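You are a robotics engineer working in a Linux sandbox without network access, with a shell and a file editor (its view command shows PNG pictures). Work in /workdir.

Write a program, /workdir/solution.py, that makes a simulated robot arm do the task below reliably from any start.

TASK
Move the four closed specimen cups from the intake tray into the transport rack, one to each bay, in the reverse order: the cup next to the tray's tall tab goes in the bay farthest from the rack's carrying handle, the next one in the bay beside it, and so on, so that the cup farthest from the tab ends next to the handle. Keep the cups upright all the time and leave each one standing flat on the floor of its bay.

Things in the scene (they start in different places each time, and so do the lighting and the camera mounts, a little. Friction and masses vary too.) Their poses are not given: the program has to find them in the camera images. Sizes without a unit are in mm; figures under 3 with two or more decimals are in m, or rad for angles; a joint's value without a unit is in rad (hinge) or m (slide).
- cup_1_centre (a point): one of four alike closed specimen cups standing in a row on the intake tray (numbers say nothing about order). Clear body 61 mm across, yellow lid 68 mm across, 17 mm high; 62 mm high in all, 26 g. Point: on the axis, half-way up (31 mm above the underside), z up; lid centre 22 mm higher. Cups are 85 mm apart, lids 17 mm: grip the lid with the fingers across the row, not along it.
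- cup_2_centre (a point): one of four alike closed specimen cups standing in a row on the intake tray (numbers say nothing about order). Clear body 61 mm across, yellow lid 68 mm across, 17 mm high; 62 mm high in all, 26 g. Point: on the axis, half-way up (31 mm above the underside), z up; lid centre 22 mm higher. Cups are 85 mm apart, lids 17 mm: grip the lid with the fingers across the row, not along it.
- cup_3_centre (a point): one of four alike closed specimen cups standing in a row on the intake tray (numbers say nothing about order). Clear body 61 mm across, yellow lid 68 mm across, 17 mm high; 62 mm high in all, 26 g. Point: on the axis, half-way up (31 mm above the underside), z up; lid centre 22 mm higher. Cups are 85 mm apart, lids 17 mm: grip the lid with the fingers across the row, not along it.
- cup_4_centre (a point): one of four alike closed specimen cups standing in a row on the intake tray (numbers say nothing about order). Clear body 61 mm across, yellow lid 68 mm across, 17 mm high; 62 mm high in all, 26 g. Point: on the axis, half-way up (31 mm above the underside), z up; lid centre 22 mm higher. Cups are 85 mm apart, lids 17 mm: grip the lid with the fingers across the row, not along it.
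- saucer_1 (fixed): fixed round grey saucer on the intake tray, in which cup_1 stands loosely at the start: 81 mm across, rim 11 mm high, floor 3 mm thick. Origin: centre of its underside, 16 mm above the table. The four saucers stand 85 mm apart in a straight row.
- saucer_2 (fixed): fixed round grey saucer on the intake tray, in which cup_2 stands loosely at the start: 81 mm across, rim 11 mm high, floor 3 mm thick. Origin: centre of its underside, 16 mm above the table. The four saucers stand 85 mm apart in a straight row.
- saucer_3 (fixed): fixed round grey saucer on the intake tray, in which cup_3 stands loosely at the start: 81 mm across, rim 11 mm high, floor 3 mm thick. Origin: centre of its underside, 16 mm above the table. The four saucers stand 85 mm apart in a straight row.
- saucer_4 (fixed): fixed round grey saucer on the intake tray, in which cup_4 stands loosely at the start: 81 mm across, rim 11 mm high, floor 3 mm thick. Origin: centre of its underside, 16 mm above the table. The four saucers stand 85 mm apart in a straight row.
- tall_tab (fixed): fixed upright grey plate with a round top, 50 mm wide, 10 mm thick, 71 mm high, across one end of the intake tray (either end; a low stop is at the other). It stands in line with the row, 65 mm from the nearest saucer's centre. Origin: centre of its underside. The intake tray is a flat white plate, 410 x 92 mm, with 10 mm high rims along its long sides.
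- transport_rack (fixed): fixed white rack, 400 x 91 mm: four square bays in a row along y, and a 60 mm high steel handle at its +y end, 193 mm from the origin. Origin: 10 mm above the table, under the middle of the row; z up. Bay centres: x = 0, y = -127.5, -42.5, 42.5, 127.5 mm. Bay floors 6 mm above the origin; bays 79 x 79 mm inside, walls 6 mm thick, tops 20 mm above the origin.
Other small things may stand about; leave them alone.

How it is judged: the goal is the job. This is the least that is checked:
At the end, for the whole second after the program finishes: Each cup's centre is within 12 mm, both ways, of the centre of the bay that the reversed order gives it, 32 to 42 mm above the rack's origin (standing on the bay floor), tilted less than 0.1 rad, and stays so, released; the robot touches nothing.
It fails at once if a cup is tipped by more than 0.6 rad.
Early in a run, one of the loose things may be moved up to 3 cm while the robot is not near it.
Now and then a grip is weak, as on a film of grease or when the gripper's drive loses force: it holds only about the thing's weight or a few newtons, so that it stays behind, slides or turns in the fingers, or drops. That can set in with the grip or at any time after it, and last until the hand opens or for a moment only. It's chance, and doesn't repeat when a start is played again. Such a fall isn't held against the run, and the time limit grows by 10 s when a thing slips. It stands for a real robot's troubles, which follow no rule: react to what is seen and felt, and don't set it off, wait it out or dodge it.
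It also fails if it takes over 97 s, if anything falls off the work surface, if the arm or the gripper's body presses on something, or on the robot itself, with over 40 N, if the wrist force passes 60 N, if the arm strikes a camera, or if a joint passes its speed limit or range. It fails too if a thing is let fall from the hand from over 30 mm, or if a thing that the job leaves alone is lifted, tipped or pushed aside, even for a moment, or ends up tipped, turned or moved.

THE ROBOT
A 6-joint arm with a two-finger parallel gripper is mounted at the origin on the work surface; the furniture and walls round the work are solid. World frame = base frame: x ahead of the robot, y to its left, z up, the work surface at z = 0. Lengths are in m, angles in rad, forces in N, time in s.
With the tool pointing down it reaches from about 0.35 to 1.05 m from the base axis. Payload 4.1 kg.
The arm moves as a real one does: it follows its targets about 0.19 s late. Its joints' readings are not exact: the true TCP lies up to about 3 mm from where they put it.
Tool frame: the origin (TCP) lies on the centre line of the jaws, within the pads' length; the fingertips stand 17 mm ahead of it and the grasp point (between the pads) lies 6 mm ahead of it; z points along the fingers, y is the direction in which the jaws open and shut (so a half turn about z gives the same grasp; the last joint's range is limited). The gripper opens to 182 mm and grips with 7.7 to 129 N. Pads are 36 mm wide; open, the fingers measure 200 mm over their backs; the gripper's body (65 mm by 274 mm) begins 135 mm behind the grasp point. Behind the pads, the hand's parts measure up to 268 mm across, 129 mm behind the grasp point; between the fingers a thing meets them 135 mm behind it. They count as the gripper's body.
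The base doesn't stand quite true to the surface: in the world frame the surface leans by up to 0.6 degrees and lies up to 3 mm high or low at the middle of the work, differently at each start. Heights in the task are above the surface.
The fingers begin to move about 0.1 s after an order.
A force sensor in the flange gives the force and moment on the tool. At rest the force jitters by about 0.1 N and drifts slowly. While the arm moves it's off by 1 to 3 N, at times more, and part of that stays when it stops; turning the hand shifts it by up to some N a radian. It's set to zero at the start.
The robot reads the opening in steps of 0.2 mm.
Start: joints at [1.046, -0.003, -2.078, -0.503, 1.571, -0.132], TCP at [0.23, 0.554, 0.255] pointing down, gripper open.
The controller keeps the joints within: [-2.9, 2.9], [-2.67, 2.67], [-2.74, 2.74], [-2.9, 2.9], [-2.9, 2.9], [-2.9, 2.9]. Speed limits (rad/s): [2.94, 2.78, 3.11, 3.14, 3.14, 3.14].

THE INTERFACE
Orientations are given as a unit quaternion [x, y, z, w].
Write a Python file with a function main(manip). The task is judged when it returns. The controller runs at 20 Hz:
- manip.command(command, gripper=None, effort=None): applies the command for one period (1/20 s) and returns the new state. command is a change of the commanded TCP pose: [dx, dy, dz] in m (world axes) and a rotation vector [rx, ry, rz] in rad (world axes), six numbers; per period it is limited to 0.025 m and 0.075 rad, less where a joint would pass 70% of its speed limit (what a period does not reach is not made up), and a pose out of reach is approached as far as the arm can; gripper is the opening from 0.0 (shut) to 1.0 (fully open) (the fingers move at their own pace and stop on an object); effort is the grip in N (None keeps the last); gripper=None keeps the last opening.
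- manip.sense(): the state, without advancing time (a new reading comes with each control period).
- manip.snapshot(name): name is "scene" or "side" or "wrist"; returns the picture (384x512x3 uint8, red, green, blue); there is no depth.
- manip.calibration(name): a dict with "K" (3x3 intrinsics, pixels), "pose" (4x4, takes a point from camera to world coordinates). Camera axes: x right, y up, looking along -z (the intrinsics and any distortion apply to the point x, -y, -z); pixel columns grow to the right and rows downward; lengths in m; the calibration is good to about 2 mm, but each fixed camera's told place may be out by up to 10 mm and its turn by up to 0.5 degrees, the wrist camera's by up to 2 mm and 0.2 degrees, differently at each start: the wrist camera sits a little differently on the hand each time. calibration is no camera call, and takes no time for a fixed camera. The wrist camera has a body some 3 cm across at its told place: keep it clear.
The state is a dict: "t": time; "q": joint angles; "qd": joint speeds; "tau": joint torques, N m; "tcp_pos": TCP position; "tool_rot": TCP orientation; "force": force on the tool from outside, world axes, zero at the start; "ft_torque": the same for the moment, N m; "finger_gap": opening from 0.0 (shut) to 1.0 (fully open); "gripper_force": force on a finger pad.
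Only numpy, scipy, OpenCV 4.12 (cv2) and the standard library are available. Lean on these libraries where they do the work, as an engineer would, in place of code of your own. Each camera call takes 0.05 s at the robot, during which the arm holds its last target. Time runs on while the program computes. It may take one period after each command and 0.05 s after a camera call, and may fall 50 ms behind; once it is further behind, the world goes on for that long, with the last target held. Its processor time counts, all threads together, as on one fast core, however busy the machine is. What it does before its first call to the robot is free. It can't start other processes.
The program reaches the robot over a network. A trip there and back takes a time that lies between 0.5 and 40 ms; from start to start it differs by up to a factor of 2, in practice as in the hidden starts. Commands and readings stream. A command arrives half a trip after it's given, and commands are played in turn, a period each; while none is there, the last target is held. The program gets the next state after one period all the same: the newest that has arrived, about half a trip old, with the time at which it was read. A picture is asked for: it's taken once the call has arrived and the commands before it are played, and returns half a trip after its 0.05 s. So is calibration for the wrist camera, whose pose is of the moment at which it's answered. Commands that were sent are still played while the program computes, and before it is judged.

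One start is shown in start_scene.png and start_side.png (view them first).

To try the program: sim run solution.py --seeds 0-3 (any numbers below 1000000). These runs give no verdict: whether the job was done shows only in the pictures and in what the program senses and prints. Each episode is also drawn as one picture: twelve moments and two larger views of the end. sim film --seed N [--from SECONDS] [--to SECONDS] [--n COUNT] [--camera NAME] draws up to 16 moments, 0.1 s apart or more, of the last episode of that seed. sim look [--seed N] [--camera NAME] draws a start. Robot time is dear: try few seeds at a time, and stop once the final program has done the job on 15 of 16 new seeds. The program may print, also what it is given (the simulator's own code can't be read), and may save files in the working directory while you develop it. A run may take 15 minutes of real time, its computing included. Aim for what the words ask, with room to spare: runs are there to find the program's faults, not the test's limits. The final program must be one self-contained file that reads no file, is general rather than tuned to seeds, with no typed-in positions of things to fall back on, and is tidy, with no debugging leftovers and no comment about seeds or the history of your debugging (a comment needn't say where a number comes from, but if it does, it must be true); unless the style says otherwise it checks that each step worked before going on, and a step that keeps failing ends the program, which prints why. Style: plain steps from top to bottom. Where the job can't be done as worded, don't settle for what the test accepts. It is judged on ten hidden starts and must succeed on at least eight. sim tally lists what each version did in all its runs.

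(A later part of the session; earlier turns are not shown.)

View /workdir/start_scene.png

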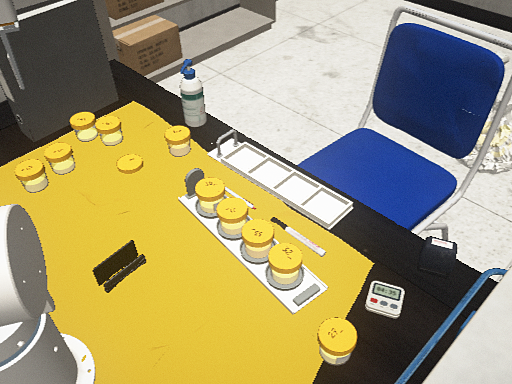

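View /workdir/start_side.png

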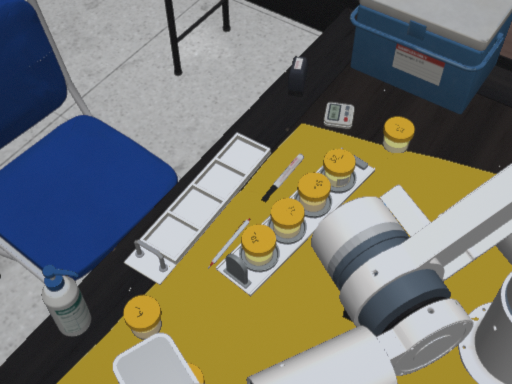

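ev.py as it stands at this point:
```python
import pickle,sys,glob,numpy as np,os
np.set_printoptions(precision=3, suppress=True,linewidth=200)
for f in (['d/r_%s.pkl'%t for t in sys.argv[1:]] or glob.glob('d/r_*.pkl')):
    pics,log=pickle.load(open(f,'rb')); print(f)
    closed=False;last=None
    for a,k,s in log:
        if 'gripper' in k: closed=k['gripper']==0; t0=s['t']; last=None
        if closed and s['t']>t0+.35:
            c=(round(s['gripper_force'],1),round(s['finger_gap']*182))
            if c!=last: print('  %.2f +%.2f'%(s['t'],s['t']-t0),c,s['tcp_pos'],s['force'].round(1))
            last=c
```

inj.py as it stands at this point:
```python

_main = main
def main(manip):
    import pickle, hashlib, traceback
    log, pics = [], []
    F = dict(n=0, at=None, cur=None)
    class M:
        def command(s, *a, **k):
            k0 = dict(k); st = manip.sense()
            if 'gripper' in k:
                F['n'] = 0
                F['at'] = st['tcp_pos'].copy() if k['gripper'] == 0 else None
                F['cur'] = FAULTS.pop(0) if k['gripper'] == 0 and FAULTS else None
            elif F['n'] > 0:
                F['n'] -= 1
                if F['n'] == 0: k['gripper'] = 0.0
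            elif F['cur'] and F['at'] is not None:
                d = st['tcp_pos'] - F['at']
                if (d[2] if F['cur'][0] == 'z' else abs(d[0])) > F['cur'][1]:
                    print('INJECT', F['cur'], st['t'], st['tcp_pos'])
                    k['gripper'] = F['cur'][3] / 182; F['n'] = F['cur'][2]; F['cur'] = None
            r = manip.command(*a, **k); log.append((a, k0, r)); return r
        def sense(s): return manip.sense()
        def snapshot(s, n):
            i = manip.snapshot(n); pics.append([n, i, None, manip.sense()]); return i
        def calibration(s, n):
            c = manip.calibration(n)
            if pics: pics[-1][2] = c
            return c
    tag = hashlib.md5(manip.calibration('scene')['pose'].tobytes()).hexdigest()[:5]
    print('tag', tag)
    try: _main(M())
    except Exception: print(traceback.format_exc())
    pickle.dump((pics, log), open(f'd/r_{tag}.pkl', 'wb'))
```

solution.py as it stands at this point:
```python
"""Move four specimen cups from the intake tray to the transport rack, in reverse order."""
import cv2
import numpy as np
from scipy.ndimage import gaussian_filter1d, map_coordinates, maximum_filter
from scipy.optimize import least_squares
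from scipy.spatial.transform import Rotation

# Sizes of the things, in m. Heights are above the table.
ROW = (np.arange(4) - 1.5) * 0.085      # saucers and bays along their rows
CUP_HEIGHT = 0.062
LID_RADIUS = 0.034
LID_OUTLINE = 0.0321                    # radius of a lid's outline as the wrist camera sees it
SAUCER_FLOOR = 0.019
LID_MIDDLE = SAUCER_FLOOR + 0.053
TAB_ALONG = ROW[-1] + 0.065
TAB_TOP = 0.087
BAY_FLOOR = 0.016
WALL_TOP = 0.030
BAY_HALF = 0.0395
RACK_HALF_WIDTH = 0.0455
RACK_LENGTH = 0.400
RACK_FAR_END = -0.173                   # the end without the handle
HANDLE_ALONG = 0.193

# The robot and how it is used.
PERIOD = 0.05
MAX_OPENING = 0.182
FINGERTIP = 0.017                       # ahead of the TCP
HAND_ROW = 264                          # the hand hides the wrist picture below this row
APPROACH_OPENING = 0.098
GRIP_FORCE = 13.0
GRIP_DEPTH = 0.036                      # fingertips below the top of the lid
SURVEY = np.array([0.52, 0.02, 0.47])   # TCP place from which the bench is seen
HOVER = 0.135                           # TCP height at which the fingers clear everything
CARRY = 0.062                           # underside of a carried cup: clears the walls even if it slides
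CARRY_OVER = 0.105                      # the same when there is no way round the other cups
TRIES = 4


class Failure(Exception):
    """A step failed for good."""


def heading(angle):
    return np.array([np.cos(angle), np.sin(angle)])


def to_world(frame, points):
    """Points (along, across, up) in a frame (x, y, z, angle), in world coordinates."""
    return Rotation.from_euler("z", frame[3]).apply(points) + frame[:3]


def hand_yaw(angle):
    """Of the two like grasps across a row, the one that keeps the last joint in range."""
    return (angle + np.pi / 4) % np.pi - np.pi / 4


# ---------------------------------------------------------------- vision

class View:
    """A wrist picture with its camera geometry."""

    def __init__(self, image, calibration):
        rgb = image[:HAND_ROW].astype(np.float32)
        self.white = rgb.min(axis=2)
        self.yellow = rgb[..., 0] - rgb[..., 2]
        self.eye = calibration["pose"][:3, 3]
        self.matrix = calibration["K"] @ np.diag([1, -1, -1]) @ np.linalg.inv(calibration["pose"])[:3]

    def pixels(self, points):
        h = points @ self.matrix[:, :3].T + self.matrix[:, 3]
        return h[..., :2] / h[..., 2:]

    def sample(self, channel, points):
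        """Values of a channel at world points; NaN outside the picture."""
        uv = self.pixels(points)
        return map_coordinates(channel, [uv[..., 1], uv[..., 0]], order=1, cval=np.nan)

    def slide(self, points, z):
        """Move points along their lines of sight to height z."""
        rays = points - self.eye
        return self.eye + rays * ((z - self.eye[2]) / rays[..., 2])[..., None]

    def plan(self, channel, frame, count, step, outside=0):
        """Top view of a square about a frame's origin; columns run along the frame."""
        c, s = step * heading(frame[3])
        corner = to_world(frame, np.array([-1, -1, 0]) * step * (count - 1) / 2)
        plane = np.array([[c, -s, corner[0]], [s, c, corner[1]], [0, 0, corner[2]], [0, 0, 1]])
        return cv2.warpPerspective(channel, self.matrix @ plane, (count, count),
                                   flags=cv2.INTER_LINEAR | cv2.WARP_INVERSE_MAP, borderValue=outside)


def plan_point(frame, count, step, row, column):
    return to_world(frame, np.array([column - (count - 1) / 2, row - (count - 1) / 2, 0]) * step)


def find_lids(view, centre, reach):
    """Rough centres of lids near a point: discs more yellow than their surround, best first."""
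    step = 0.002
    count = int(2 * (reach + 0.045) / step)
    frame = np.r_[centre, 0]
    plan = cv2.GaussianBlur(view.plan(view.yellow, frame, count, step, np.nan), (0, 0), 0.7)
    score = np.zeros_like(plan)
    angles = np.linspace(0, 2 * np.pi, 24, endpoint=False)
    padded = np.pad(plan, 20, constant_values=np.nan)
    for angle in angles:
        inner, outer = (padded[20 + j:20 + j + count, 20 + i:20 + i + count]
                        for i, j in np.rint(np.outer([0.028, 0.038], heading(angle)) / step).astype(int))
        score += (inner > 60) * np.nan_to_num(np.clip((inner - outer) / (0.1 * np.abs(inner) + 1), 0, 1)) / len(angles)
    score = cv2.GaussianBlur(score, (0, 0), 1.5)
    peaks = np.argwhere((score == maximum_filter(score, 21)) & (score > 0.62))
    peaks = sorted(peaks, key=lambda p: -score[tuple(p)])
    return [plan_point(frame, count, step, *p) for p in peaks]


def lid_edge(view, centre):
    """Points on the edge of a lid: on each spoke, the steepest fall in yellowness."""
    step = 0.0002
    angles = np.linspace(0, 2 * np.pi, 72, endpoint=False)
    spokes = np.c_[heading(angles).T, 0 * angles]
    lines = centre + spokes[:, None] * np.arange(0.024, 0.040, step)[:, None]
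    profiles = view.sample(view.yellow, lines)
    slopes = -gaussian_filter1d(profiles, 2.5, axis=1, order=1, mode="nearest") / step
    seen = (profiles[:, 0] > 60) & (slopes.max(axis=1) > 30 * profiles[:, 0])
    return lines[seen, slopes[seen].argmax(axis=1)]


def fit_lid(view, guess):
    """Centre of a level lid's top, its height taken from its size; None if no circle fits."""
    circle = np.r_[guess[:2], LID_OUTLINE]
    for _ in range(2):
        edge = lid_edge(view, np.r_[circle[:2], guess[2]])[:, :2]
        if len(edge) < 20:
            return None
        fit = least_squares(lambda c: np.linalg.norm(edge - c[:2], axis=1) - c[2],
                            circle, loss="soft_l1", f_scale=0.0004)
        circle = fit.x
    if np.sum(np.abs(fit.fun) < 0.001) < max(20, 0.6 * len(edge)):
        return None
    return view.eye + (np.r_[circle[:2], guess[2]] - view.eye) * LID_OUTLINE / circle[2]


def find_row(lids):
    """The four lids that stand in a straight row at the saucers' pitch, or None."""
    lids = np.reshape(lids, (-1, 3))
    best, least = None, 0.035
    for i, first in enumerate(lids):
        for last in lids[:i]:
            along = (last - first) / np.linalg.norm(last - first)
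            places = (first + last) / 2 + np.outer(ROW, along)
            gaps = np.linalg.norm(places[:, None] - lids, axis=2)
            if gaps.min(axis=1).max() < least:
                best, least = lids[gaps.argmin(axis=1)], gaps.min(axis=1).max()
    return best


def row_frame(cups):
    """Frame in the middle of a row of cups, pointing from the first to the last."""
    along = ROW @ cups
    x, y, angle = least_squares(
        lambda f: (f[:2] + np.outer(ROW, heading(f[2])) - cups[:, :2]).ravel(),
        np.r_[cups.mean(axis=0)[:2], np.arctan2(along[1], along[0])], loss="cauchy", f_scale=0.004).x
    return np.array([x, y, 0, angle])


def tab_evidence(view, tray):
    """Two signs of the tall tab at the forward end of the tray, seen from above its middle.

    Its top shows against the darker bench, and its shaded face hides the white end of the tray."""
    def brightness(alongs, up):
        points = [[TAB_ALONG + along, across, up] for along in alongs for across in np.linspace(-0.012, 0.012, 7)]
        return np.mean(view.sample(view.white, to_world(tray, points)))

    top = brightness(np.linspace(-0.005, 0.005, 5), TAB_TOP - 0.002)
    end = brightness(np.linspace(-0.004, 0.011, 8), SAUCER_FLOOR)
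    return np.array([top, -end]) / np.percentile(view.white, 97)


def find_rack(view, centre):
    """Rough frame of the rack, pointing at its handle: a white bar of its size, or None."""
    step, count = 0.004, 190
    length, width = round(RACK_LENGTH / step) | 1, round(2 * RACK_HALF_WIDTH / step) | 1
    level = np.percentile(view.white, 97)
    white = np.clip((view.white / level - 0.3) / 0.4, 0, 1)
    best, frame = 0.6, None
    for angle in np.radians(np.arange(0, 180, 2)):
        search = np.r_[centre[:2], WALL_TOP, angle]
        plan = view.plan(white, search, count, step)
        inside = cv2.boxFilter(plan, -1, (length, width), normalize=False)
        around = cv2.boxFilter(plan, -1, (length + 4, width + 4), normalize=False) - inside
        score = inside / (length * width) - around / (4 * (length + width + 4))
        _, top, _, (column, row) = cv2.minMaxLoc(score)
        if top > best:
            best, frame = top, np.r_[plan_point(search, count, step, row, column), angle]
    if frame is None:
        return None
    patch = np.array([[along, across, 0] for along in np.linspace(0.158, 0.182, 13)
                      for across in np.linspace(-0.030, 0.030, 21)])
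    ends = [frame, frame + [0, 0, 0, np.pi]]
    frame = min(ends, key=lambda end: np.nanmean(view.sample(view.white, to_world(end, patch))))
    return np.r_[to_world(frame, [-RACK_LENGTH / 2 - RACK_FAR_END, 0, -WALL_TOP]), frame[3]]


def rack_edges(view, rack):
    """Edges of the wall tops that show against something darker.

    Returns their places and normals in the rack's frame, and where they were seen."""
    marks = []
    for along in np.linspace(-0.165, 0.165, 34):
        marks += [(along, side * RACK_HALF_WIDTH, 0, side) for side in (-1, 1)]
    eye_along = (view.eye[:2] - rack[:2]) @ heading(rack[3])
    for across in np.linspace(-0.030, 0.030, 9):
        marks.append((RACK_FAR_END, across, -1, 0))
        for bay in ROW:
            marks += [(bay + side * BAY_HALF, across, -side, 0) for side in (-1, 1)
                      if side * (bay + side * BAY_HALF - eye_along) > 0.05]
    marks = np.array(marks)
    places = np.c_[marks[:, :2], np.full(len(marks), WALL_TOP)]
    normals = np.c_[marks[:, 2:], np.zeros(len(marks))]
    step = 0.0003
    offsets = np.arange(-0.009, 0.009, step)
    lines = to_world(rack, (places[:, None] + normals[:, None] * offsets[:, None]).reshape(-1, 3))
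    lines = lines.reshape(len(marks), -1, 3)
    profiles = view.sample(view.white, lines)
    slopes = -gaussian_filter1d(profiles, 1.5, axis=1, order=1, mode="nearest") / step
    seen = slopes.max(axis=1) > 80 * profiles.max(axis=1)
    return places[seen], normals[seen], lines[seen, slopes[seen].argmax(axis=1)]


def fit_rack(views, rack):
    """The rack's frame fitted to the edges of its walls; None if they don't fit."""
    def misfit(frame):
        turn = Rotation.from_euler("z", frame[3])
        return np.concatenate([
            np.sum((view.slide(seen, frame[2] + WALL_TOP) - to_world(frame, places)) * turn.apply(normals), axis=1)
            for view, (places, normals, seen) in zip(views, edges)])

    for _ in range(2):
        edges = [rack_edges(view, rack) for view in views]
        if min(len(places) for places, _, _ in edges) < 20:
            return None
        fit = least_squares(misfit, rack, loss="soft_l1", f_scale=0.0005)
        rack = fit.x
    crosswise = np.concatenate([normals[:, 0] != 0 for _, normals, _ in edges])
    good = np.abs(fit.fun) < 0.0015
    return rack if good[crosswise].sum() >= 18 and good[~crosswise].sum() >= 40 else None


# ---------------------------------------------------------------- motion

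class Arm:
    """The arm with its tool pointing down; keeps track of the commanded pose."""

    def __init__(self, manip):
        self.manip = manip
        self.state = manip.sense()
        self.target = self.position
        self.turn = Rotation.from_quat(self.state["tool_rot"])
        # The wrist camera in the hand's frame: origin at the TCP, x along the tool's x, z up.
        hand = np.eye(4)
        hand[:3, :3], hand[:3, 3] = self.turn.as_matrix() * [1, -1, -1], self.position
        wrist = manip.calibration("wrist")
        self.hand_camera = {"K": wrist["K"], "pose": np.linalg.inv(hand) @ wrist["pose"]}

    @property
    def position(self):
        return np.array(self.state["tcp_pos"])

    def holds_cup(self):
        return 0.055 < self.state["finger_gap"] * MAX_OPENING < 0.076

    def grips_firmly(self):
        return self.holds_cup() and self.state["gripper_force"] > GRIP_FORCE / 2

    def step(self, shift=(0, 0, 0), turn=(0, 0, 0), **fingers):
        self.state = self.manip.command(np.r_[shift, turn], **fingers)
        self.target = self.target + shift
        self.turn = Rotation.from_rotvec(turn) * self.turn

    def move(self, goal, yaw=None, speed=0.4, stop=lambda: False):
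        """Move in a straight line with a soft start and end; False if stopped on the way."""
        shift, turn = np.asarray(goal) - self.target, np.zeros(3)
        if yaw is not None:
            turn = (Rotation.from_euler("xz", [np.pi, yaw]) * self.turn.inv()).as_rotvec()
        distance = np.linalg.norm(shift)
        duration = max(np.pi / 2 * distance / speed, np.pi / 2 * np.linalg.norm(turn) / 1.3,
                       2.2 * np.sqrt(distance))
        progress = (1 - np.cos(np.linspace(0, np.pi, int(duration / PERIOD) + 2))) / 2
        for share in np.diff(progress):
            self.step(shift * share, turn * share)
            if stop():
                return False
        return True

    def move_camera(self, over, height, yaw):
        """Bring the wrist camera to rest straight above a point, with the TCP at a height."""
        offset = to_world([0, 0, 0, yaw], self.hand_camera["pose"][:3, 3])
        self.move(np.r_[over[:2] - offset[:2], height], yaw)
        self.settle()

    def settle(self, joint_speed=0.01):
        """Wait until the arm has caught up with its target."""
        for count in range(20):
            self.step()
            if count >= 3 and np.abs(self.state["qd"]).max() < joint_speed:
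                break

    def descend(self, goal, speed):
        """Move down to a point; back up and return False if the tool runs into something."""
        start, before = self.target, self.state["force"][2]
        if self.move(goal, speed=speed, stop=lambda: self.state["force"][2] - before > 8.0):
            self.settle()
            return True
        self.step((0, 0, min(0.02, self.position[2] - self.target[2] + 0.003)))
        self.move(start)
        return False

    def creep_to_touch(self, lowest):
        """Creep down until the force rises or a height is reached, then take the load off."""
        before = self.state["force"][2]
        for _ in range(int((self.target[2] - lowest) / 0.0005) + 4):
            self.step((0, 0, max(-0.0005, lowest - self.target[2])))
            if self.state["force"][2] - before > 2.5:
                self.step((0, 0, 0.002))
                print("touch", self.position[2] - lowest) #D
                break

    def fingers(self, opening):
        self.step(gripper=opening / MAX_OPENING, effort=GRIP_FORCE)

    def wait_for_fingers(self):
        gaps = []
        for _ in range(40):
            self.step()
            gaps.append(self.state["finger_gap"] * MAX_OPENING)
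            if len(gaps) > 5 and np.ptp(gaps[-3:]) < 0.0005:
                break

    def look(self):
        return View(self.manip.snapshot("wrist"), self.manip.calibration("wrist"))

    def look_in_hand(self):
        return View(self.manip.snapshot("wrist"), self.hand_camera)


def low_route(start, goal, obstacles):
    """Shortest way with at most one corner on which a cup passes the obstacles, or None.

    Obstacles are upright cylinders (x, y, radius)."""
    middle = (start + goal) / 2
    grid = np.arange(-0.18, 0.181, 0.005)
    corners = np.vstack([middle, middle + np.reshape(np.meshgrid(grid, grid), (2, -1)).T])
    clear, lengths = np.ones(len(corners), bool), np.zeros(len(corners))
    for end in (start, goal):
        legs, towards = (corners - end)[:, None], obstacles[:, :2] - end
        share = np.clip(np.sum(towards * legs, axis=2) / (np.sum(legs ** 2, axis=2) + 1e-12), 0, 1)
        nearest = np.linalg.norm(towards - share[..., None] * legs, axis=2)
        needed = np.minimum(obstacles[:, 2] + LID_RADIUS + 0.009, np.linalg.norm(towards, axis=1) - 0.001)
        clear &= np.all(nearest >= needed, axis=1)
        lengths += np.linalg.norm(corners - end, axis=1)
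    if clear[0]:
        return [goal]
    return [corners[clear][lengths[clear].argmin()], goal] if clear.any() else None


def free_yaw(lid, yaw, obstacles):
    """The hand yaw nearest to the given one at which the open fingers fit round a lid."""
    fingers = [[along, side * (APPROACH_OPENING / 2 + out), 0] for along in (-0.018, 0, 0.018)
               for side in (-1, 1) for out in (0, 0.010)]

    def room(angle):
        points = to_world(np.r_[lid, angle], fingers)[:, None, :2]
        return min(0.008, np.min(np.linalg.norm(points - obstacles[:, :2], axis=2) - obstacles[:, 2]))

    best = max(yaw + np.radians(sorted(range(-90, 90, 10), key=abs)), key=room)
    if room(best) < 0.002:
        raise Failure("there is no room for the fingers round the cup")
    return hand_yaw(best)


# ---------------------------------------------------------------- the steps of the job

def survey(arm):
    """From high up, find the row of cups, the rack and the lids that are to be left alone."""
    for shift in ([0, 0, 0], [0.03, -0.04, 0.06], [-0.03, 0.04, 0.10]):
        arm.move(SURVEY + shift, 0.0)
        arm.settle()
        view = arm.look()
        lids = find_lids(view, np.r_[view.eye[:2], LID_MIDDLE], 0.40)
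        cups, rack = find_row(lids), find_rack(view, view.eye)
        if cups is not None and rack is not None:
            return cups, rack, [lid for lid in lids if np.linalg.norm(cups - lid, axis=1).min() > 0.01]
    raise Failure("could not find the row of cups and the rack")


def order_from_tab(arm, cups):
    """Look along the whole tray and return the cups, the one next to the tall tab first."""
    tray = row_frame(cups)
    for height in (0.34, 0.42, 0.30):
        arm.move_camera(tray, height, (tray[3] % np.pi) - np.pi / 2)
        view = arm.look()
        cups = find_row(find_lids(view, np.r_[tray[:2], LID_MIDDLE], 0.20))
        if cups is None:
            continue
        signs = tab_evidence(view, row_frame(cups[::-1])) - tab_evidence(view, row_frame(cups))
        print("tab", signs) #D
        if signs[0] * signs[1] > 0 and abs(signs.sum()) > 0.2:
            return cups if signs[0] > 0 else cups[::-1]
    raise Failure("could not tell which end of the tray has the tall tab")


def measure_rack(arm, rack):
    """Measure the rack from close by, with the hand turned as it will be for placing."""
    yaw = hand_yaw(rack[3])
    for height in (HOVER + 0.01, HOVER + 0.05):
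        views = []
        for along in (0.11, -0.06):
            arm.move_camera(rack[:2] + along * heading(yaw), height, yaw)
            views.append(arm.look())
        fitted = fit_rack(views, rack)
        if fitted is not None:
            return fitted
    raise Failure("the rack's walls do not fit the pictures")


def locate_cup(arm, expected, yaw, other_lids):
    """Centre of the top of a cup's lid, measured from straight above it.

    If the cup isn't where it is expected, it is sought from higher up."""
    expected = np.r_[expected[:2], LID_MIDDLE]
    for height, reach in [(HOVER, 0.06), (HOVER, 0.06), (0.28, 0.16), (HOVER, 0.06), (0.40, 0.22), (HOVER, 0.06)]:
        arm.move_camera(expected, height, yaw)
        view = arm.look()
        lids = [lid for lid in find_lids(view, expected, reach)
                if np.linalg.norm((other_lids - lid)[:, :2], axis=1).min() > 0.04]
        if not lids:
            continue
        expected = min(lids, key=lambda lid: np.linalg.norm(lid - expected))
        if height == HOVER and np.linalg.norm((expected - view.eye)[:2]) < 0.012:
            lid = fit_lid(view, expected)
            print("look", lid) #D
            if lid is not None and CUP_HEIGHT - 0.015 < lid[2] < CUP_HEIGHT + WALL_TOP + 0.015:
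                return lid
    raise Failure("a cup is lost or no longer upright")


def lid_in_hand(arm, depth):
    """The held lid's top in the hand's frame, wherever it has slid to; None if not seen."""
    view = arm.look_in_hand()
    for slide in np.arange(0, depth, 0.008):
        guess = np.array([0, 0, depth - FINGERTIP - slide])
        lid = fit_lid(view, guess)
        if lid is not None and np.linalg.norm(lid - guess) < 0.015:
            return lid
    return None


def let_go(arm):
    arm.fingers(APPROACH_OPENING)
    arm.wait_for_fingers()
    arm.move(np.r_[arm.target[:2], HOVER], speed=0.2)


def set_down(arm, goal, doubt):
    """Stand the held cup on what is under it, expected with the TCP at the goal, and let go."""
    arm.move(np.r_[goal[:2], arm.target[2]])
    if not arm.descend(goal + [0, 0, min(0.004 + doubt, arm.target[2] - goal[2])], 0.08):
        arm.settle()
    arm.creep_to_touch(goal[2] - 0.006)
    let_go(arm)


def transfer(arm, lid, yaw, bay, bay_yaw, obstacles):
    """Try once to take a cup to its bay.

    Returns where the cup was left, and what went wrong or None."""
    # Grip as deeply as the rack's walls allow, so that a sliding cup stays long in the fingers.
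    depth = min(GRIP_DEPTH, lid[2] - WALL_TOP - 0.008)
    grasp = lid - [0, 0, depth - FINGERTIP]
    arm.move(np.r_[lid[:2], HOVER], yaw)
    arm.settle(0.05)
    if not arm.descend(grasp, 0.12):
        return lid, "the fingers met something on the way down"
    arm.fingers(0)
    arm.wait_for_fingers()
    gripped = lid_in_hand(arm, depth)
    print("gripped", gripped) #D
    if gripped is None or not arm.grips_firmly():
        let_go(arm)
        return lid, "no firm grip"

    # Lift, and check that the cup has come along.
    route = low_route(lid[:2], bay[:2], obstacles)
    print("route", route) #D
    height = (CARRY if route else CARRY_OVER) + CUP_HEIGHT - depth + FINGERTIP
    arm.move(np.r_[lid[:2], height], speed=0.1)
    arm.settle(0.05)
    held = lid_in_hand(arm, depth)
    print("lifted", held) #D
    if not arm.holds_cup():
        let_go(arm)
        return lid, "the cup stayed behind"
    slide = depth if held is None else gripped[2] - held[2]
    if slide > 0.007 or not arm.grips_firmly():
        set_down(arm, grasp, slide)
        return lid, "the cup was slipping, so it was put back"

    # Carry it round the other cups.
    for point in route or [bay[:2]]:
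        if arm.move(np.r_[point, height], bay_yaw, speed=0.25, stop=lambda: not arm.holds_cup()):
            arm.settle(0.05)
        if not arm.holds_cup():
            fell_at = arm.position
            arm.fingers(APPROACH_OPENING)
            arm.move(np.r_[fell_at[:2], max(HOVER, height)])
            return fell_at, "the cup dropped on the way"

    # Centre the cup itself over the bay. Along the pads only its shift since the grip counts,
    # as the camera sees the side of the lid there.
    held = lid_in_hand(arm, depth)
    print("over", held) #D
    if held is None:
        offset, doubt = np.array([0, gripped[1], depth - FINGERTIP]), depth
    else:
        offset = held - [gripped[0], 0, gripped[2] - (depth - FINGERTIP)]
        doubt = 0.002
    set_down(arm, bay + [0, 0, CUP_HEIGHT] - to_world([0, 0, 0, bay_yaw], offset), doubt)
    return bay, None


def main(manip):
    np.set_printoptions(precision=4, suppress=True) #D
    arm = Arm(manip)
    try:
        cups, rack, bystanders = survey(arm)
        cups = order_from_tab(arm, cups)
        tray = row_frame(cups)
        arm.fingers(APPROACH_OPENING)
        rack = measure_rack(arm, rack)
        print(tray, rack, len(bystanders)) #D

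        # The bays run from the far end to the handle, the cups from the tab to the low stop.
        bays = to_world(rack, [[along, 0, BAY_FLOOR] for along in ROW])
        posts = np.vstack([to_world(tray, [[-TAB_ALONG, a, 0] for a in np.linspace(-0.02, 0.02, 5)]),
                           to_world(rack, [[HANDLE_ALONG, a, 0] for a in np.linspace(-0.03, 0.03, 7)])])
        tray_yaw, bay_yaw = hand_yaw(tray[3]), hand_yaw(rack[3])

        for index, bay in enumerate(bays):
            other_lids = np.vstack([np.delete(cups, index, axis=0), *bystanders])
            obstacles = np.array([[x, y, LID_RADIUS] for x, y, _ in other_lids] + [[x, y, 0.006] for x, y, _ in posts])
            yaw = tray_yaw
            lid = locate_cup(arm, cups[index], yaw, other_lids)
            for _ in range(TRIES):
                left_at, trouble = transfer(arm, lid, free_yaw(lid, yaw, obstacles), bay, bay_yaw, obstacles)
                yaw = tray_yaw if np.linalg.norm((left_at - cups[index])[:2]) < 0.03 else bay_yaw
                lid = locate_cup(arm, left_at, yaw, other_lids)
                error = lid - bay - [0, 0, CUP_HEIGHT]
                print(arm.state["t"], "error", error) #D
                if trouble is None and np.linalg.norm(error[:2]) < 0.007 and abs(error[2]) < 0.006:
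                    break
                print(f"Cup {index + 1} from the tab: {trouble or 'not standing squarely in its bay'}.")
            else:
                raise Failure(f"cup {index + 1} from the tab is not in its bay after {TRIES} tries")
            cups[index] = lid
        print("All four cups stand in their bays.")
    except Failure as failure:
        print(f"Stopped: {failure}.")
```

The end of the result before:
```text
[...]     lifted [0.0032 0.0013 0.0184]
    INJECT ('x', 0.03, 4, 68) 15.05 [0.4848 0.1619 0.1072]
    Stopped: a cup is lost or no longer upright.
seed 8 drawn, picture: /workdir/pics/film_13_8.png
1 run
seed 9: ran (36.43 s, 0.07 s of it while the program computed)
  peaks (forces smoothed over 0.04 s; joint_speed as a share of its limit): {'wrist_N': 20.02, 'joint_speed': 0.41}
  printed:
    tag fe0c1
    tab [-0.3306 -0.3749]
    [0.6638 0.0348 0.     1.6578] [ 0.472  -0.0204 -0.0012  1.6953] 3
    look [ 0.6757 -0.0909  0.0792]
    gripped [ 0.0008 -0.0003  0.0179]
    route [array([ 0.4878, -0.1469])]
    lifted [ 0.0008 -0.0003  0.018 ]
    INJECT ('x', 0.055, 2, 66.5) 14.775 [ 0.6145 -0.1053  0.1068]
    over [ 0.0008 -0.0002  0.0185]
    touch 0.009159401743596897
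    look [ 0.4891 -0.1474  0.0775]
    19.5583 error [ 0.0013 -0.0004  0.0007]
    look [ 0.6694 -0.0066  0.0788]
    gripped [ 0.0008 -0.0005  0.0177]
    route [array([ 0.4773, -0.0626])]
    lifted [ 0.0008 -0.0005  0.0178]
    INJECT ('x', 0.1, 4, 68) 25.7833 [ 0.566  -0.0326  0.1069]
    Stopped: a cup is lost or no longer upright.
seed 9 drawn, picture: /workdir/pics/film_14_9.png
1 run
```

```bash
cd /workdir; cat > pv.py <<'E'
import pickle,sys,numpy as np,cv2
n=int(sys.argv[1]);R=[]
for t in sys.argv[2:]:
    pics,log=pickle.load(open(f'd/r_{t}.pkl','rb'))
    I=[cv2.putText(p[1][:270,:,::-1].copy(),'%.1f'%p[3]['t'],(5,20),0,.7,(255,255,255),2) for p in pics][-n:]
    I+=[I[0]*0]*(-len(I)%4)
    R+=[np.hstack(I[i:i+4]) for i in range(0,len(I),4)]
cv2.imwrite('m.png',np.vstack(R))
E
python3 pv.py 8 f22f5 c5000 fe0c1; python3 ev.py f22f5 c5000 fe0c1; python3 -c "
import pickle,numpy as np
np.set_printoptions(precision=4, suppress=True)
for a,k,s in pickle.load(open('d/r_f22f5.pkl','rb'))[1]:
    if 13.4<s['t']<16.5: print(round(s['t'],2),s['tcp_pos'],s['force'].round(1),round(s['finger_gap']*182,1),round(s['gripper_force'],1),k)
"
```

View /workdir/m.png

```text
d/r_f22f5.pkl
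  13.22 +0.48 (13.0, 66) [0.665 0.159 0.066] [-2.1  0.9  7. ]
  13.72 +0.98 (0.0, 67) [0.659 0.159 0.081] [-1.9 -0.  -1.8]
  13.82 +1.08 (0.0, 68) [0.66  0.159 0.092] [-0.7  0.5 -0.2]
  14.03 +1.28 (0.0, 66) [0.664 0.159 0.105] [ 0.1  1.3 -0.1]
  14.15 +1.41 (0.0, 41) [0.664 0.159 0.105] [-0.4  0.3 -0.6]
  14.20 +1.46 (0.0, 29) [0.664 0.159 0.105] [-0.3 -0.1 -0.7]
  14.25 +1.51 (0.0, 16) [0.664 0.159 0.105] [-0.2  0.1 -0.4]
  14.30 +1.56 (0.0, 6) [0.664 0.159 0.105] [-0.5 -0.  -0.5]
  14.35 +1.61 (0.0, 2) [0.664 0.159 0.105] [-0.2 -0.3 -0.5]
  14.40 +1.66 (0.0, 1) [0.664 0.159 0.105] [-0.3 -0.1 -0.2]
  14.45 +1.71 (0.0, 0) [0.664 0.159 0.105] [-0.4  0.1 -1. ]
  15.50 +2.76 (4.4, 0) [0.667 0.159 0.099] [-2.9  0.2  8.7]
  15.55 +2.81 (5.4, 0) [0.668 0.16  0.099] [-3.2 -0.4 11.8]
d/r_c5000.pkl
  13.32 +0.40 (13.0, 65) [0.45  0.169 0.063] [ 0.6 -0.4  8.9]
  15.20 +2.27 (0.2, 66) [0.503 0.154 0.106] [ 2.6  0.3 -0.7]
  15.25 +2.32 (0.0, 67) [0.506 0.152 0.106] [ 2.6 -0.6 -0.5]
  15.30 +2.38 (0.0, 68) [0.508 0.151 0.105] [ 1.5 -0.  -0.4]
  15.40 +2.47 (0.0, 67) [0.509 0.15  0.106] [ 1.   0.2 -0.8]
  15.45 +2.52 (0.0, 60) [0.509 0.15  0.106] [ 1.2  0.2 -0.4]
  15.50 +2.57 (0.0, 49) [0.509 0.15  0.106] [ 1.1  0.4 -0.3]
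d/r_fe0c1.pkl
  13.10 +0.47 (13.0, 66) [ 0.676 -0.091  0.061] [-2.   1.3  6.8]
  14.93 +2.30 (4.4, 66) [ 0.581 -0.116  0.107] [ 0.4  0.8 -0.5]
  14.97 +2.35 (1.7, 66) [ 0.569 -0.119  0.107] [ 0.6  1.7 -1. ]
  15.03 +2.40 (13.1, 66) [ 0.558 -0.123  0.107] [ 0.7  1.6 -0.8]
  15.07 +2.45 (13.0, 66) [ 0.547 -0.126  0.107] [-0.7  2.5 -1.9]
  23.91 +0.48 (13.0, 65) [ 0.67  -0.006  0.061] [-2.5  1.2  7.4]
  25.93 +2.51 (0.1, 67) [ 0.533 -0.042  0.107] [-0.1  1.  -0.5]
  25.98 +2.56 (0.0, 67) [ 0.523 -0.045  0.107] [0.1 1.7 0.7]
  26.03 +2.61 (0.0, 68) [ 0.514 -0.048  0.107] [-0.2  1.6 -0.3]
  26.13 +2.71 (0.0, 66) [ 0.499 -0.053  0.107] [ 0.3  0.8 -1.7]
  26.18 +2.76 (0.0, 58) [ 0.493 -0.055  0.107] [0.2 0.9 0. ]
  26.23 +2.81 (0.0, 47) [ 0.488 -0.056  0.107] [-0.5  1.5 -0.8]
  26.28 +2.86 (0.0, 35) [ 0.484 -0.058  0.107] [-0.4  1.4 -0.5]
  26.33 +2.91 (0.0, 22) [ 0.481 -0.059  0.107] [ 0.3  0.8 -0.2]
  26.38 +2.96 (0.0, 10) [ 0.48  -0.06   0.106] [-0.4  1.1 -0.6]
13.43 [0.6648 0.1592 0.0656] [-2.2  1.   8.4] 65.6 13.0 {}
13.47 [0.6648 0.1592 0.0658] [ 0.5  1.  -0.3] 65.6 13.0 {}
13.53 [0.6636 0.159  0.0664] [-0.5  0.4 -1.6] 65.6 13.0 {}
13.57 [0.6621 0.1589 0.0684] [-0.2  0.2 -1.8] 65.6 13.0 {}
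13.62 [0.6611 0.1587 0.072 ] [-0.3  0.8 -1.2] 65.6 13.0 {}
13.68 [0.6602 0.1586 0.0766] [-0.1 -0.5 -1.3] 65.6 13.0 {}
13.72 [0.6594 0.1585 0.0815] [-1.9 -0.  -1.8] 66.5 0.0 {}
13.78 [0.6594 0.1586 0.0868] [-0.9  0.9 -0.4] 67.5 0.0 {}
13.82 [0.6605 0.1587 0.0923] [-0.7  0.5 -0.2] 67.9 0.0 {}
13.88 [0.6619 0.1588 0.0974] [-0.9  0.6 -0.2] 67.9 0.0 {}
13.93 [0.6631 0.159  0.1013] [-0.5 -0.2 -0.6] 67.9 0.0 {}
13.97 [0.6639 0.1591 0.1039] [ 0.1  0.9 -0. ] 67.9 0.0 {}
14.03 [0.6641 0.1591 0.105 ] [ 0.1  1.3 -0.1] 66.3 0.0 {}
14.15 [0.6637 0.1591 0.1051] [-0.4  0.3 -0.6] 41.0 0.0 {}
14.2 [0.6636 0.1591 0.105 ] [-0.3 -0.1 -0.7] 28.7 0.0 {}
14.25 [0.6637 0.1591 0.1051] [-0.2  0.1 -0.4] 16.5 0.0 {}
14.3 [0.6638 0.1591 0.1051] [-0.5 -0.  -0.5] 6.0 0.0 {}
14.35 [0.6639 0.1591 0.1052] [-0.2 -0.3 -0.5] 2.1 0.0 {}
14.4 [0.6639 0.1591 0.1053] [-0.3 -0.1 -0.2] 0.7 0.0 {}
14.45 [0.664  0.1591 0.1053] [-0.4  0.1 -1. ] 0.5 0.0 {}
14.5 [0.664  0.1591 0.1054] [-0.7 -0.3 -0.6] 0.5 0.0 {}
14.55 [0.664  0.1591 0.1053] [-0.5 -0.1 -0.4] 0.5 0.0 {}
14.6 [0.664  0.1591 0.1054] [-0.9 -0.  -0.4] 0.5 0.0 {}
14.65 [0.664  0.1591 0.1054] [-0.6 -0.2 -0.2] 0.5 0.0 {}
14.7 [0.664  0.1591 0.1054] [-0.6  0.  -0.7] 0.5 0.0 {}
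14.75 [0.664  0.1591 0.1054] [-0.6  0.2 -0.2] 0.5 0.0 {}
14.8 [0.664  0.1591 0.1054] [-0.4 -0.1 -0.3] 0.5 0.0 {}
14.85 [0.664  0.1591 0.1054] [-0.8 -0.  -0.6] 0.5 0.0 {}
14.9 [0.6642 0.1591 0.1053] [-0.7  0.4 -0.5] 0.5 0.0 {}
14.95 [0.6647 0.1592 0.1053] [-0.2  0.2 -0.5] 0.5 0.0 {}
15.0 [0.6651 0.1592 0.1047] [-0.7  0.3 -0.3] 0.5 0.0 {}
15.05 [0.6653 0.1592 0.1039] [-0.5  0.4  0.1] 0.5 0.0 {}
15.1 [0.6654 0.1593 0.103 ] [-0.4  0.5  0.3] 0.5 0.0 {}
15.15 [0.6656 0.1593 0.1022] [-0.2  0.9 -0.3] 0.5 0.0 {}
15.2 [0.6657 0.1593 0.1016] [-0.1  0.2 -0.1] 0.5 0.0 {}
15.25 [0.6659 0.1593 0.101 ] [-0.6  0.4 -0.2] 0.5 0.0 {}
15.3 [0.6661 0.1593 0.1006] [-0.4  0.   0.5] 0.5 0.0 {}
15.35 [0.6663 0.1594 0.1001] [-0.6 -0.3  0.3] 0.5 0.0 {}
15.4 [0.6665 0.1594 0.0997] [-0.9  0.3  0.4] 0.5 0.0 {}
15.45 [0.6667 0.1594 0.0994] [-0.7  0.7  0.1] 0.5 0.0 {}
15.5 [0.6671 0.1595 0.0993] [-2.9  0.2  8.7] 0.5 4.4 {}
15.55 [0.6675 0.1595 0.0992] [-3.2 -0.4 11.8] 0.5 5.4 {}
15.6 [0.6679 0.1596 0.0992] [-4.7 -0.2 14.8] 0.5 7.2 {'gripper': 0.5384615384615385, 'effort': 13.0}
15.65 [0.668  0.1596 0.0992] [-4.5 -0.4 15.4] 0.5 7.4 {}
15.7 [0.6681 0.1595 0.0993] [ 2.7 -0.8  9.9] 2.3 4.2 {}
15.75 [0.6681 0.1596 0.0993] [ 1.9 -0.7 12.5] 10.7 6.0 {}
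15.8 [0.6683 0.1596 0.0994] [ 4.7  1.7 12.6] 21.6 6.3 {}
15.85 [0.6688 0.1596 0.1   ] [ 6.3  1.5 29.8] 33.4 14.0 {}
15.9 [0.6699 0.1597 0.1008] [ 6.8 -0.7 44.5] 45.9 21.1 {}
15.95 [0.6705 0.1598 0.1014] [ 3.4 -0.8 58.2] 58.2 27.3 {}
16.0 [0.6705 0.1598 0.1013] [-2.9 -2.9 51.6] 70.7 23.1 {}
16.05 [0.6696 0.1597 0.1003] [-1.  -0.7 -0.2] 83.2 0.0 {}
16.1 [0.6691 0.1597 0.0999] [-1.4 -0.  -0.1] 92.7 0.0 {}
16.15 [0.6686 0.1596 0.0996] [-0.3  0.7  0.6] 96.2 0.0 {}
16.2 [0.6678 0.1595 0.099 ] [-0.2  0.3 -0.4] 97.4 0.0 {}
16.25 [0.667  0.1595 0.0983] [-0.8  0.7 -0.1] 97.8 0.0 {}
16.3 [0.6663 0.1594 0.0978] [-0.7  0.5  0.1] 97.8 0.0 {}
16.35 [0.6658 0.1593 0.0974] [-0.5 -0.1 -0.6] 98.0 0.0 {}
16.4 [0.6653 0.1593 0.097 ] [-0.4 -0.   0.4] 98.0 0.0 {}
16.45 [0.6649 0.1592 0.0967] [0.3 0.1 0.4] 98.0 0.0 {}
```

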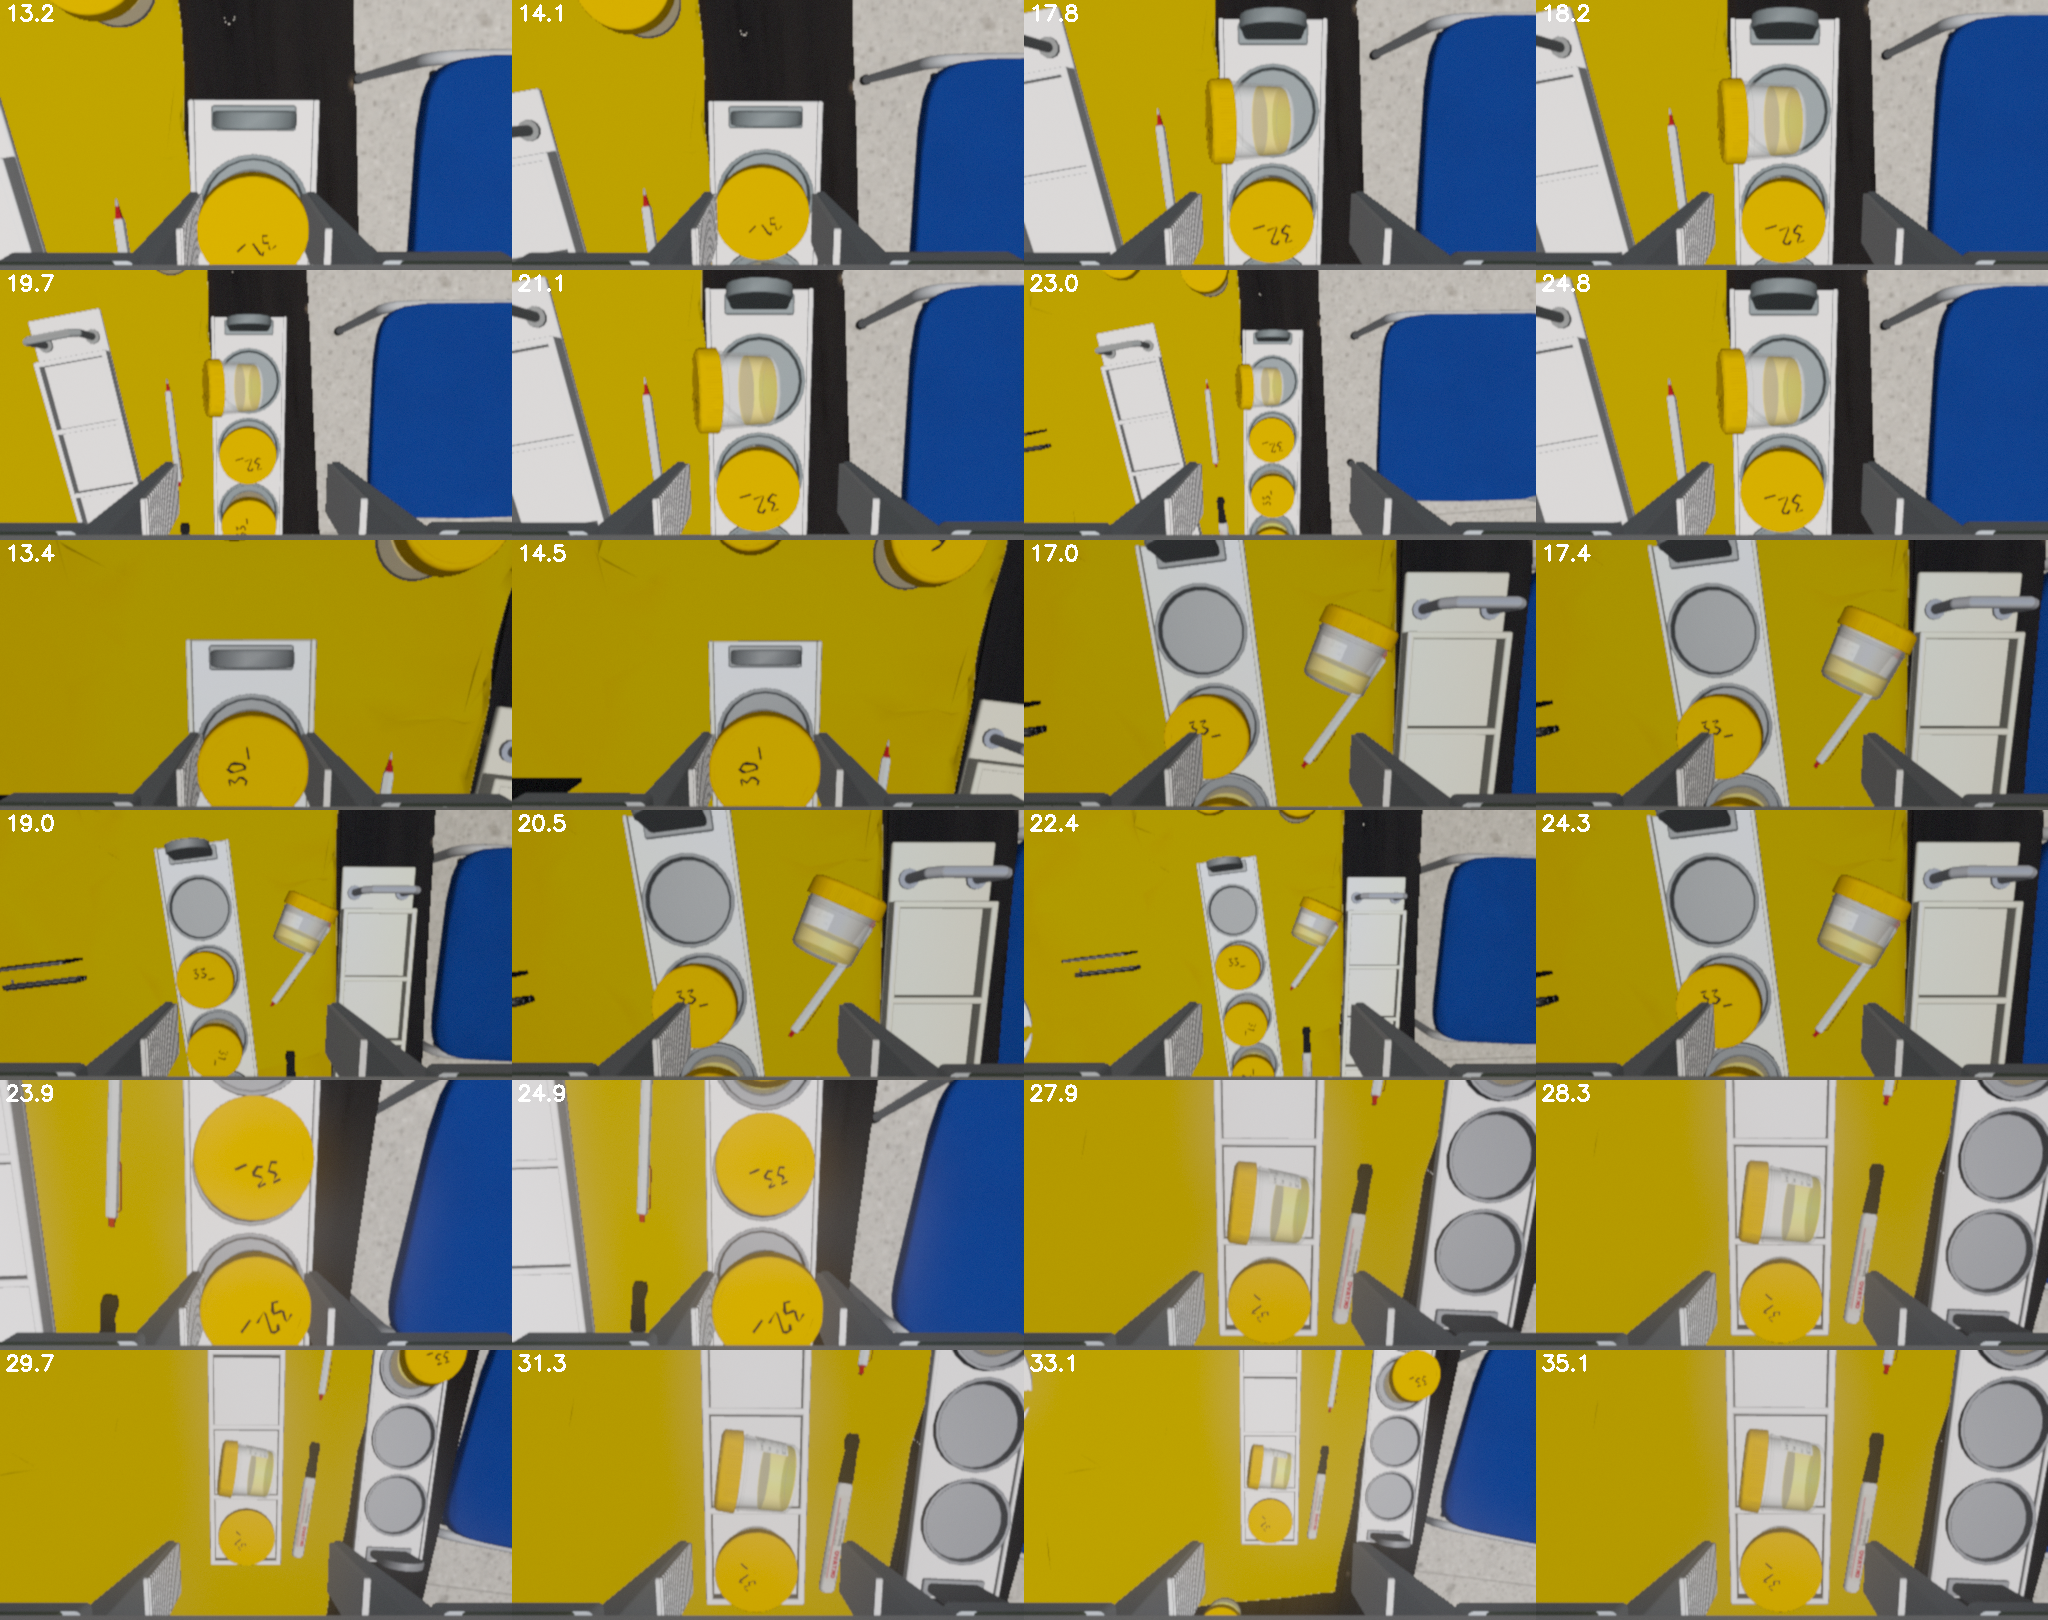

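```bash
cd /workdir; python3 - <<'E'
s=open('solution.py').read()
def between(a,b,new):
    global s
    i=s.index(a); j=s.index(b,i) if b else len(s)
    s=s[:i]+new+s[j:]
def rep(a,b):
    global s
    assert s.count(a)==1,a
    s=s.replace(a,b)
between("    def holds_cup","    def grips_firmly",'''    @property
    def opening(self):
        return self.state["finger_gap"] * MAX_OPENING

    def holds_cup(self):
        return 0.058 < self.opening < 0.076

''')
rep('gaps.append(self.state["finger_gap"] * MAX_OPENING)','gaps.append(self.opening)')
between("    def descend","    def fingers",'''    def descend(self, goal, speed):
        """Move down to a point; back up and return False on a bump or if the fingers fall shut."""
        start, force, opening = self.target, self.state["force"][2], self.opening
        if self.move(goal, speed=speed,
                     stop=lambda: self.state["force"][2] - force > 8.0 or self.opening < opening - 0.005):
            self.settle()
            return True
        self.step((0, 0, np.clip(self.position[2] - self.target[2] + 0.005, 0, 0.024)))
        self.move(start)
        self.settle()
        return False

    def creep_to_touch(self, lowest):
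        """Lower the held cup slowly until the force rises or a height is reached."""
        force = self.state["force"][2]
        for _ in range(int((self.target[2] - lowest) / 0.0005) + 4):
            if self.state["force"][2] - force > 2.5 or not self.holds_cup():
                self.step((0, 0, 0.002))    # the target is ahead of the arm: take the load off
                print("touch", self.position[2] - lowest) #D
                break
            self.step((0, 0, max(-0.0005, lowest - self.target[2])))

''')
rep('''        return View(self.manip.snapshot("wrist"), self.hand_camera)
''','''        view = View(self.manip.snapshot("wrist"), self.hand_camera)
        self.step()     # so that the finger readings are no older than the picture
        return view
''')
between("def let_go","def transfer",'''def let_go(arm):
    """Open the fingers and rise. Fingers that have shut over a lid come off it before opening."""
    if arm.opening < 0.045:
        arm.move(arm.target + [0, 0, 0.015])
        arm.settle(0.05)
    arm.fingers(APPROACH_OPENING)
    arm.wait_for_fingers()
    arm.move(np.r_[arm.target[:2], max(HOVER, arm.target[2])], speed=0.2)


def set_down(arm, goal, doubt):
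    """Stand the held cup on what is under it and let go; False if it fell out before that.

    The cup should touch with the TCP at the goal, or up to `doubt` higher."""
    arm.move(np.r_[goal[:2], arm.target[2]])
    if arm.holds_cup():
        arm.descend(np.r_[goal[:2], min(goal[2] + doubt + 0.004, arm.target[2])], 0.08)
    arm.creep_to_touch(goal[2] - 0.006)
    held = arm.holds_cup()
    let_go(arm)
    return held


''')
between("    if not arm.holds_cup():\n        let_go(arm)\n        return lid, \"the cup stayed","    # Centre the cup",'''    slide = depth if held is None else gripped[2] - held[2]
    if slide > 0.007 or not arm.grips_firmly():
        set_down(arm, grasp, slide)
        return lid, "it slipped as it was lifted"

    # Carry it round the other cups.
    for point in route or [bay[:2]]:
        if arm.move(np.r_[point, height], bay_yaw, speed=0.3, stop=lambda: not arm.holds_cup()):
            arm.settle(0.05)
        if not arm.holds_cup():
            fell_at = arm.position
            let_go(arm)
            return fell_at, "it dropped on the way"

''')
rep('''    set_down(arm, bay + [0, 0, CUP_HEIGHT] - to_world([0, 0, 0, bay_yaw], offset), doubt)
    return bay, None''','''    goal = bay + [0, 0, CUP_HEIGHT] - to_world([0, 0, 0, bay_yaw], offset)
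    return bay, None if set_down(arm, goal, doubt) else "it dropped over its bay"''')
rep('''                yaw = tray_yaw if np''','''                if trouble:
                    print(f"Cup {index + 1} from the tab: {trouble}.")
                yaw = tray_yaw if np''')
rep('''                if trouble is None and np.linalg.norm(error[:2]) < 0.007 and abs(error[2]) < 0.006:
                    break
                print(f"Cup {index + 1} from the tab: {trouble or 'not standing squarely in its bay'}.")
''','''                if not trouble and np.linalg.norm(error[:2]) < 0.007 and abs(error[2]) < 0.006:
                    break
''')
open('solution.py','w').write(s)
r=open('inj.py').read().replace("if (d[2] if F['cur'][0] == 'z' else abs(d[0])) > F['cur'][1]:","F['still'] = F.get('still', 0) + 1 if abs(d[0]) > .12 and np.abs(st['qd']).max() < .12 else 0\n                if dict(z=d[2], x=abs(d[0]), s=F['still'])[F['cur'][0]] > F['cur'][1]:")
open('inj.py','w').write(r)
E
mk(){ cat solution.py inj.py > dev.py; echo "FAULTS=$1" >> dev.py; sim run dev.py --seeds $2 | grep -v -e route -e gripped; }
mk "[('z',.002,6,68),None,('z',.025,2,68),None,None,('z',.037,4,68)]" 7
mk "[('s',1,4,68),None,('x',.06,2,68),('z',.01,2,67.3)]" 4
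```

```text
seed 7: ran (77.85 s, 0.13 s of it while the program computed)
  peaks (forces smoothed over 0.04 s; joint_speed as a share of its limit): {'wrist_N': 21.99, 'joint_speed': 0.39}
  printed:
    tag f22f5
    tab [-0.3715 -0.3775]
    [ 0.6528  0.0328  0.     -1.6555] [0.4656 0.0331 0.0009 1.666 ] 2
    look [0.664  0.1586 0.0833]
    INJECT ('z', 0.002, 6, 68) 13.625 [0.6621 0.1589 0.0684]
    lifted [ 0.0011  0.0027 -0.0202]
    touch 0.046801117092641766
    Cup 1 from the tab: it slipped as it was lifted.
    look [0.6617 0.1578 0.0833]
    16.8 error [0.184  0.2516 0.0043]
    lifted [0.0031 0.0012 0.0186]
    over [0.002  0.0012 0.0196]
    touch 0.007150062917806892
    look [ 0.4789 -0.0926  0.0766]
    27.4417 error [ 0.0012  0.0012 -0.0023]
    look [0.6568 0.0741 0.0829]
    INJECT ('z', 0.025, 2, 68) 32.475 [0.6534 0.0747 0.0925]
    lifted [ 0.0023  0.0019 -0.0095]
    touch 0.04722107120071873
    Cup 2 from the tab: it slipped as it was lifted.
    look [0.6575 0.0748 0.082 ]
    35.4 error [0.1879 0.084  0.003 ]
    lifted [0.0032 0.0013 0.0192]
    over [0.0018 0.0013 0.0188]
    touch 0.005814235685304203
    look [ 0.4708 -0.0079  0.0774]
    45.6833 error [ 0.0012  0.0013 -0.0016]
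    look [ 0.651  -0.0112  0.0818]
    lifted [0.0028 0.0012 0.0186]
    over [0.0016 0.0012 0.0183]
    touch 0.007384413896782224
    look [0.463  0.0759 0.0781]
    57.2167 error [ 0.0015  0.0004 -0.0008]
    look [ 0.6434 -0.096   0.0811]
    INJECT ('z', 0.037, 4, 68) 62.35 [ 0.6433 -0.0953  0.1023]
    lifted [0.0027 0.0011 0.0184]
    touch 0.05092643507382287
    Cup 4 from the tab: it slipped as it was lifted.
    look [ 0.6494 -0.095   0.0812]
    65.8833 error [ 0.1959 -0.255   0.0022]
    lifted [0.003  0.0011 0.0183]
    over [0.0018 0.0012 0.0182]
    touch 0.008357489882481223
    look [0.4546 0.1612 0.0785]
    76.375 error [ 0.0011  0.0011 -0.0004]
    All four cups stand in their bays.
seed 7 drawn, picture: /workdir/pics/film_15_7.png
1 run
seed 4: ran (79.47 s, 0.12 s of it while the program computed)
  peaks (forces smoothed over 0.04 s; joint_speed as a share of its limit): {'wrist_N': 23.6, 'joint_speed': 0.38}
  printed:
    tag daa6a
    tab [0.5412 0.3298]
    [0.4723 0.0003 0.     1.4446] [ 0.6603 -0.0125 -0.0013  1.4694] 1
    look [ 0.4565 -0.1266  0.0826]
    lifted [0.0009 0.0008 0.0182]
    INJECT ('s', 1, 4, 68) 15.7583 [ 0.6468 -0.1394  0.1063]
    over [0.001  0.0008 0.0187]
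    touch 0.053523620752818205
    Cup 1 from the tab: it dropped over its bay.
    look [ 0.6393 -0.1356  0.076 ]
    19.2083 error [-0.0081  0.0038 -0.0007]
    lifted [0.0012 0.0006 0.0195]
    over [0.0012 0.0006 0.0195]
    touch 0.006936851624105365
    look [ 0.6381 -0.1382  0.0766]
    28.05 error [-0.0093  0.0011 -0.0001]
    lifted [0.0016 0.0007 0.0189]
    over [0.0016 0.0007 0.0189]
    touch 0.008595041536763284
    look [ 0.6493 -0.14    0.076 ]
    36.7 error [ 0.0019 -0.0006 -0.0007]
    look [ 0.4676 -0.0418  0.0819]
    INJECT ('z', 0.01, 2, 67.3) 41.75 [ 0.4618 -0.0402  0.0746]
    lifted [0.0014 0.0006 0.0037]
    touch 0.021780874260119883
    Cup 2 from the tab: it slipped as it was lifted.
    look [ 0.4684 -0.0417  0.0817]
    46.0333 error [-0.1876  0.0131  0.005 ]
    lifted [0.0013 0.0007 0.0187]
    over [0.0014 0.0007 0.0185]
    touch 0.0072878569765751355
    look [ 0.657  -0.0553  0.0759]
    55.625 error [ 0.001  -0.0006 -0.0008]
    look [0.4785 0.0418 0.0818]
    lifted [0.0011 0.0006 0.0179]
    over [0.0012 0.0006 0.0178]
    touch 0.007439505751201295
    look [0.6657 0.0298 0.0761]
    66.825 error [ 0.0011  0.     -0.0006]
    look [0.4884 0.1266 0.0816]
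    lifted [0.0014 0.0006 0.018 ]
    over [0.0014 0.0006 0.0178]
    touch 0.0073919391069832
    look [0.6743 0.114  0.0754]
    77.9833 error [ 0.0011 -0.0003 -0.0013]
    All four cups stand in their bays.
seed 4 drawn, picture: /workdir/pics/film_16_4.png
1 run
```

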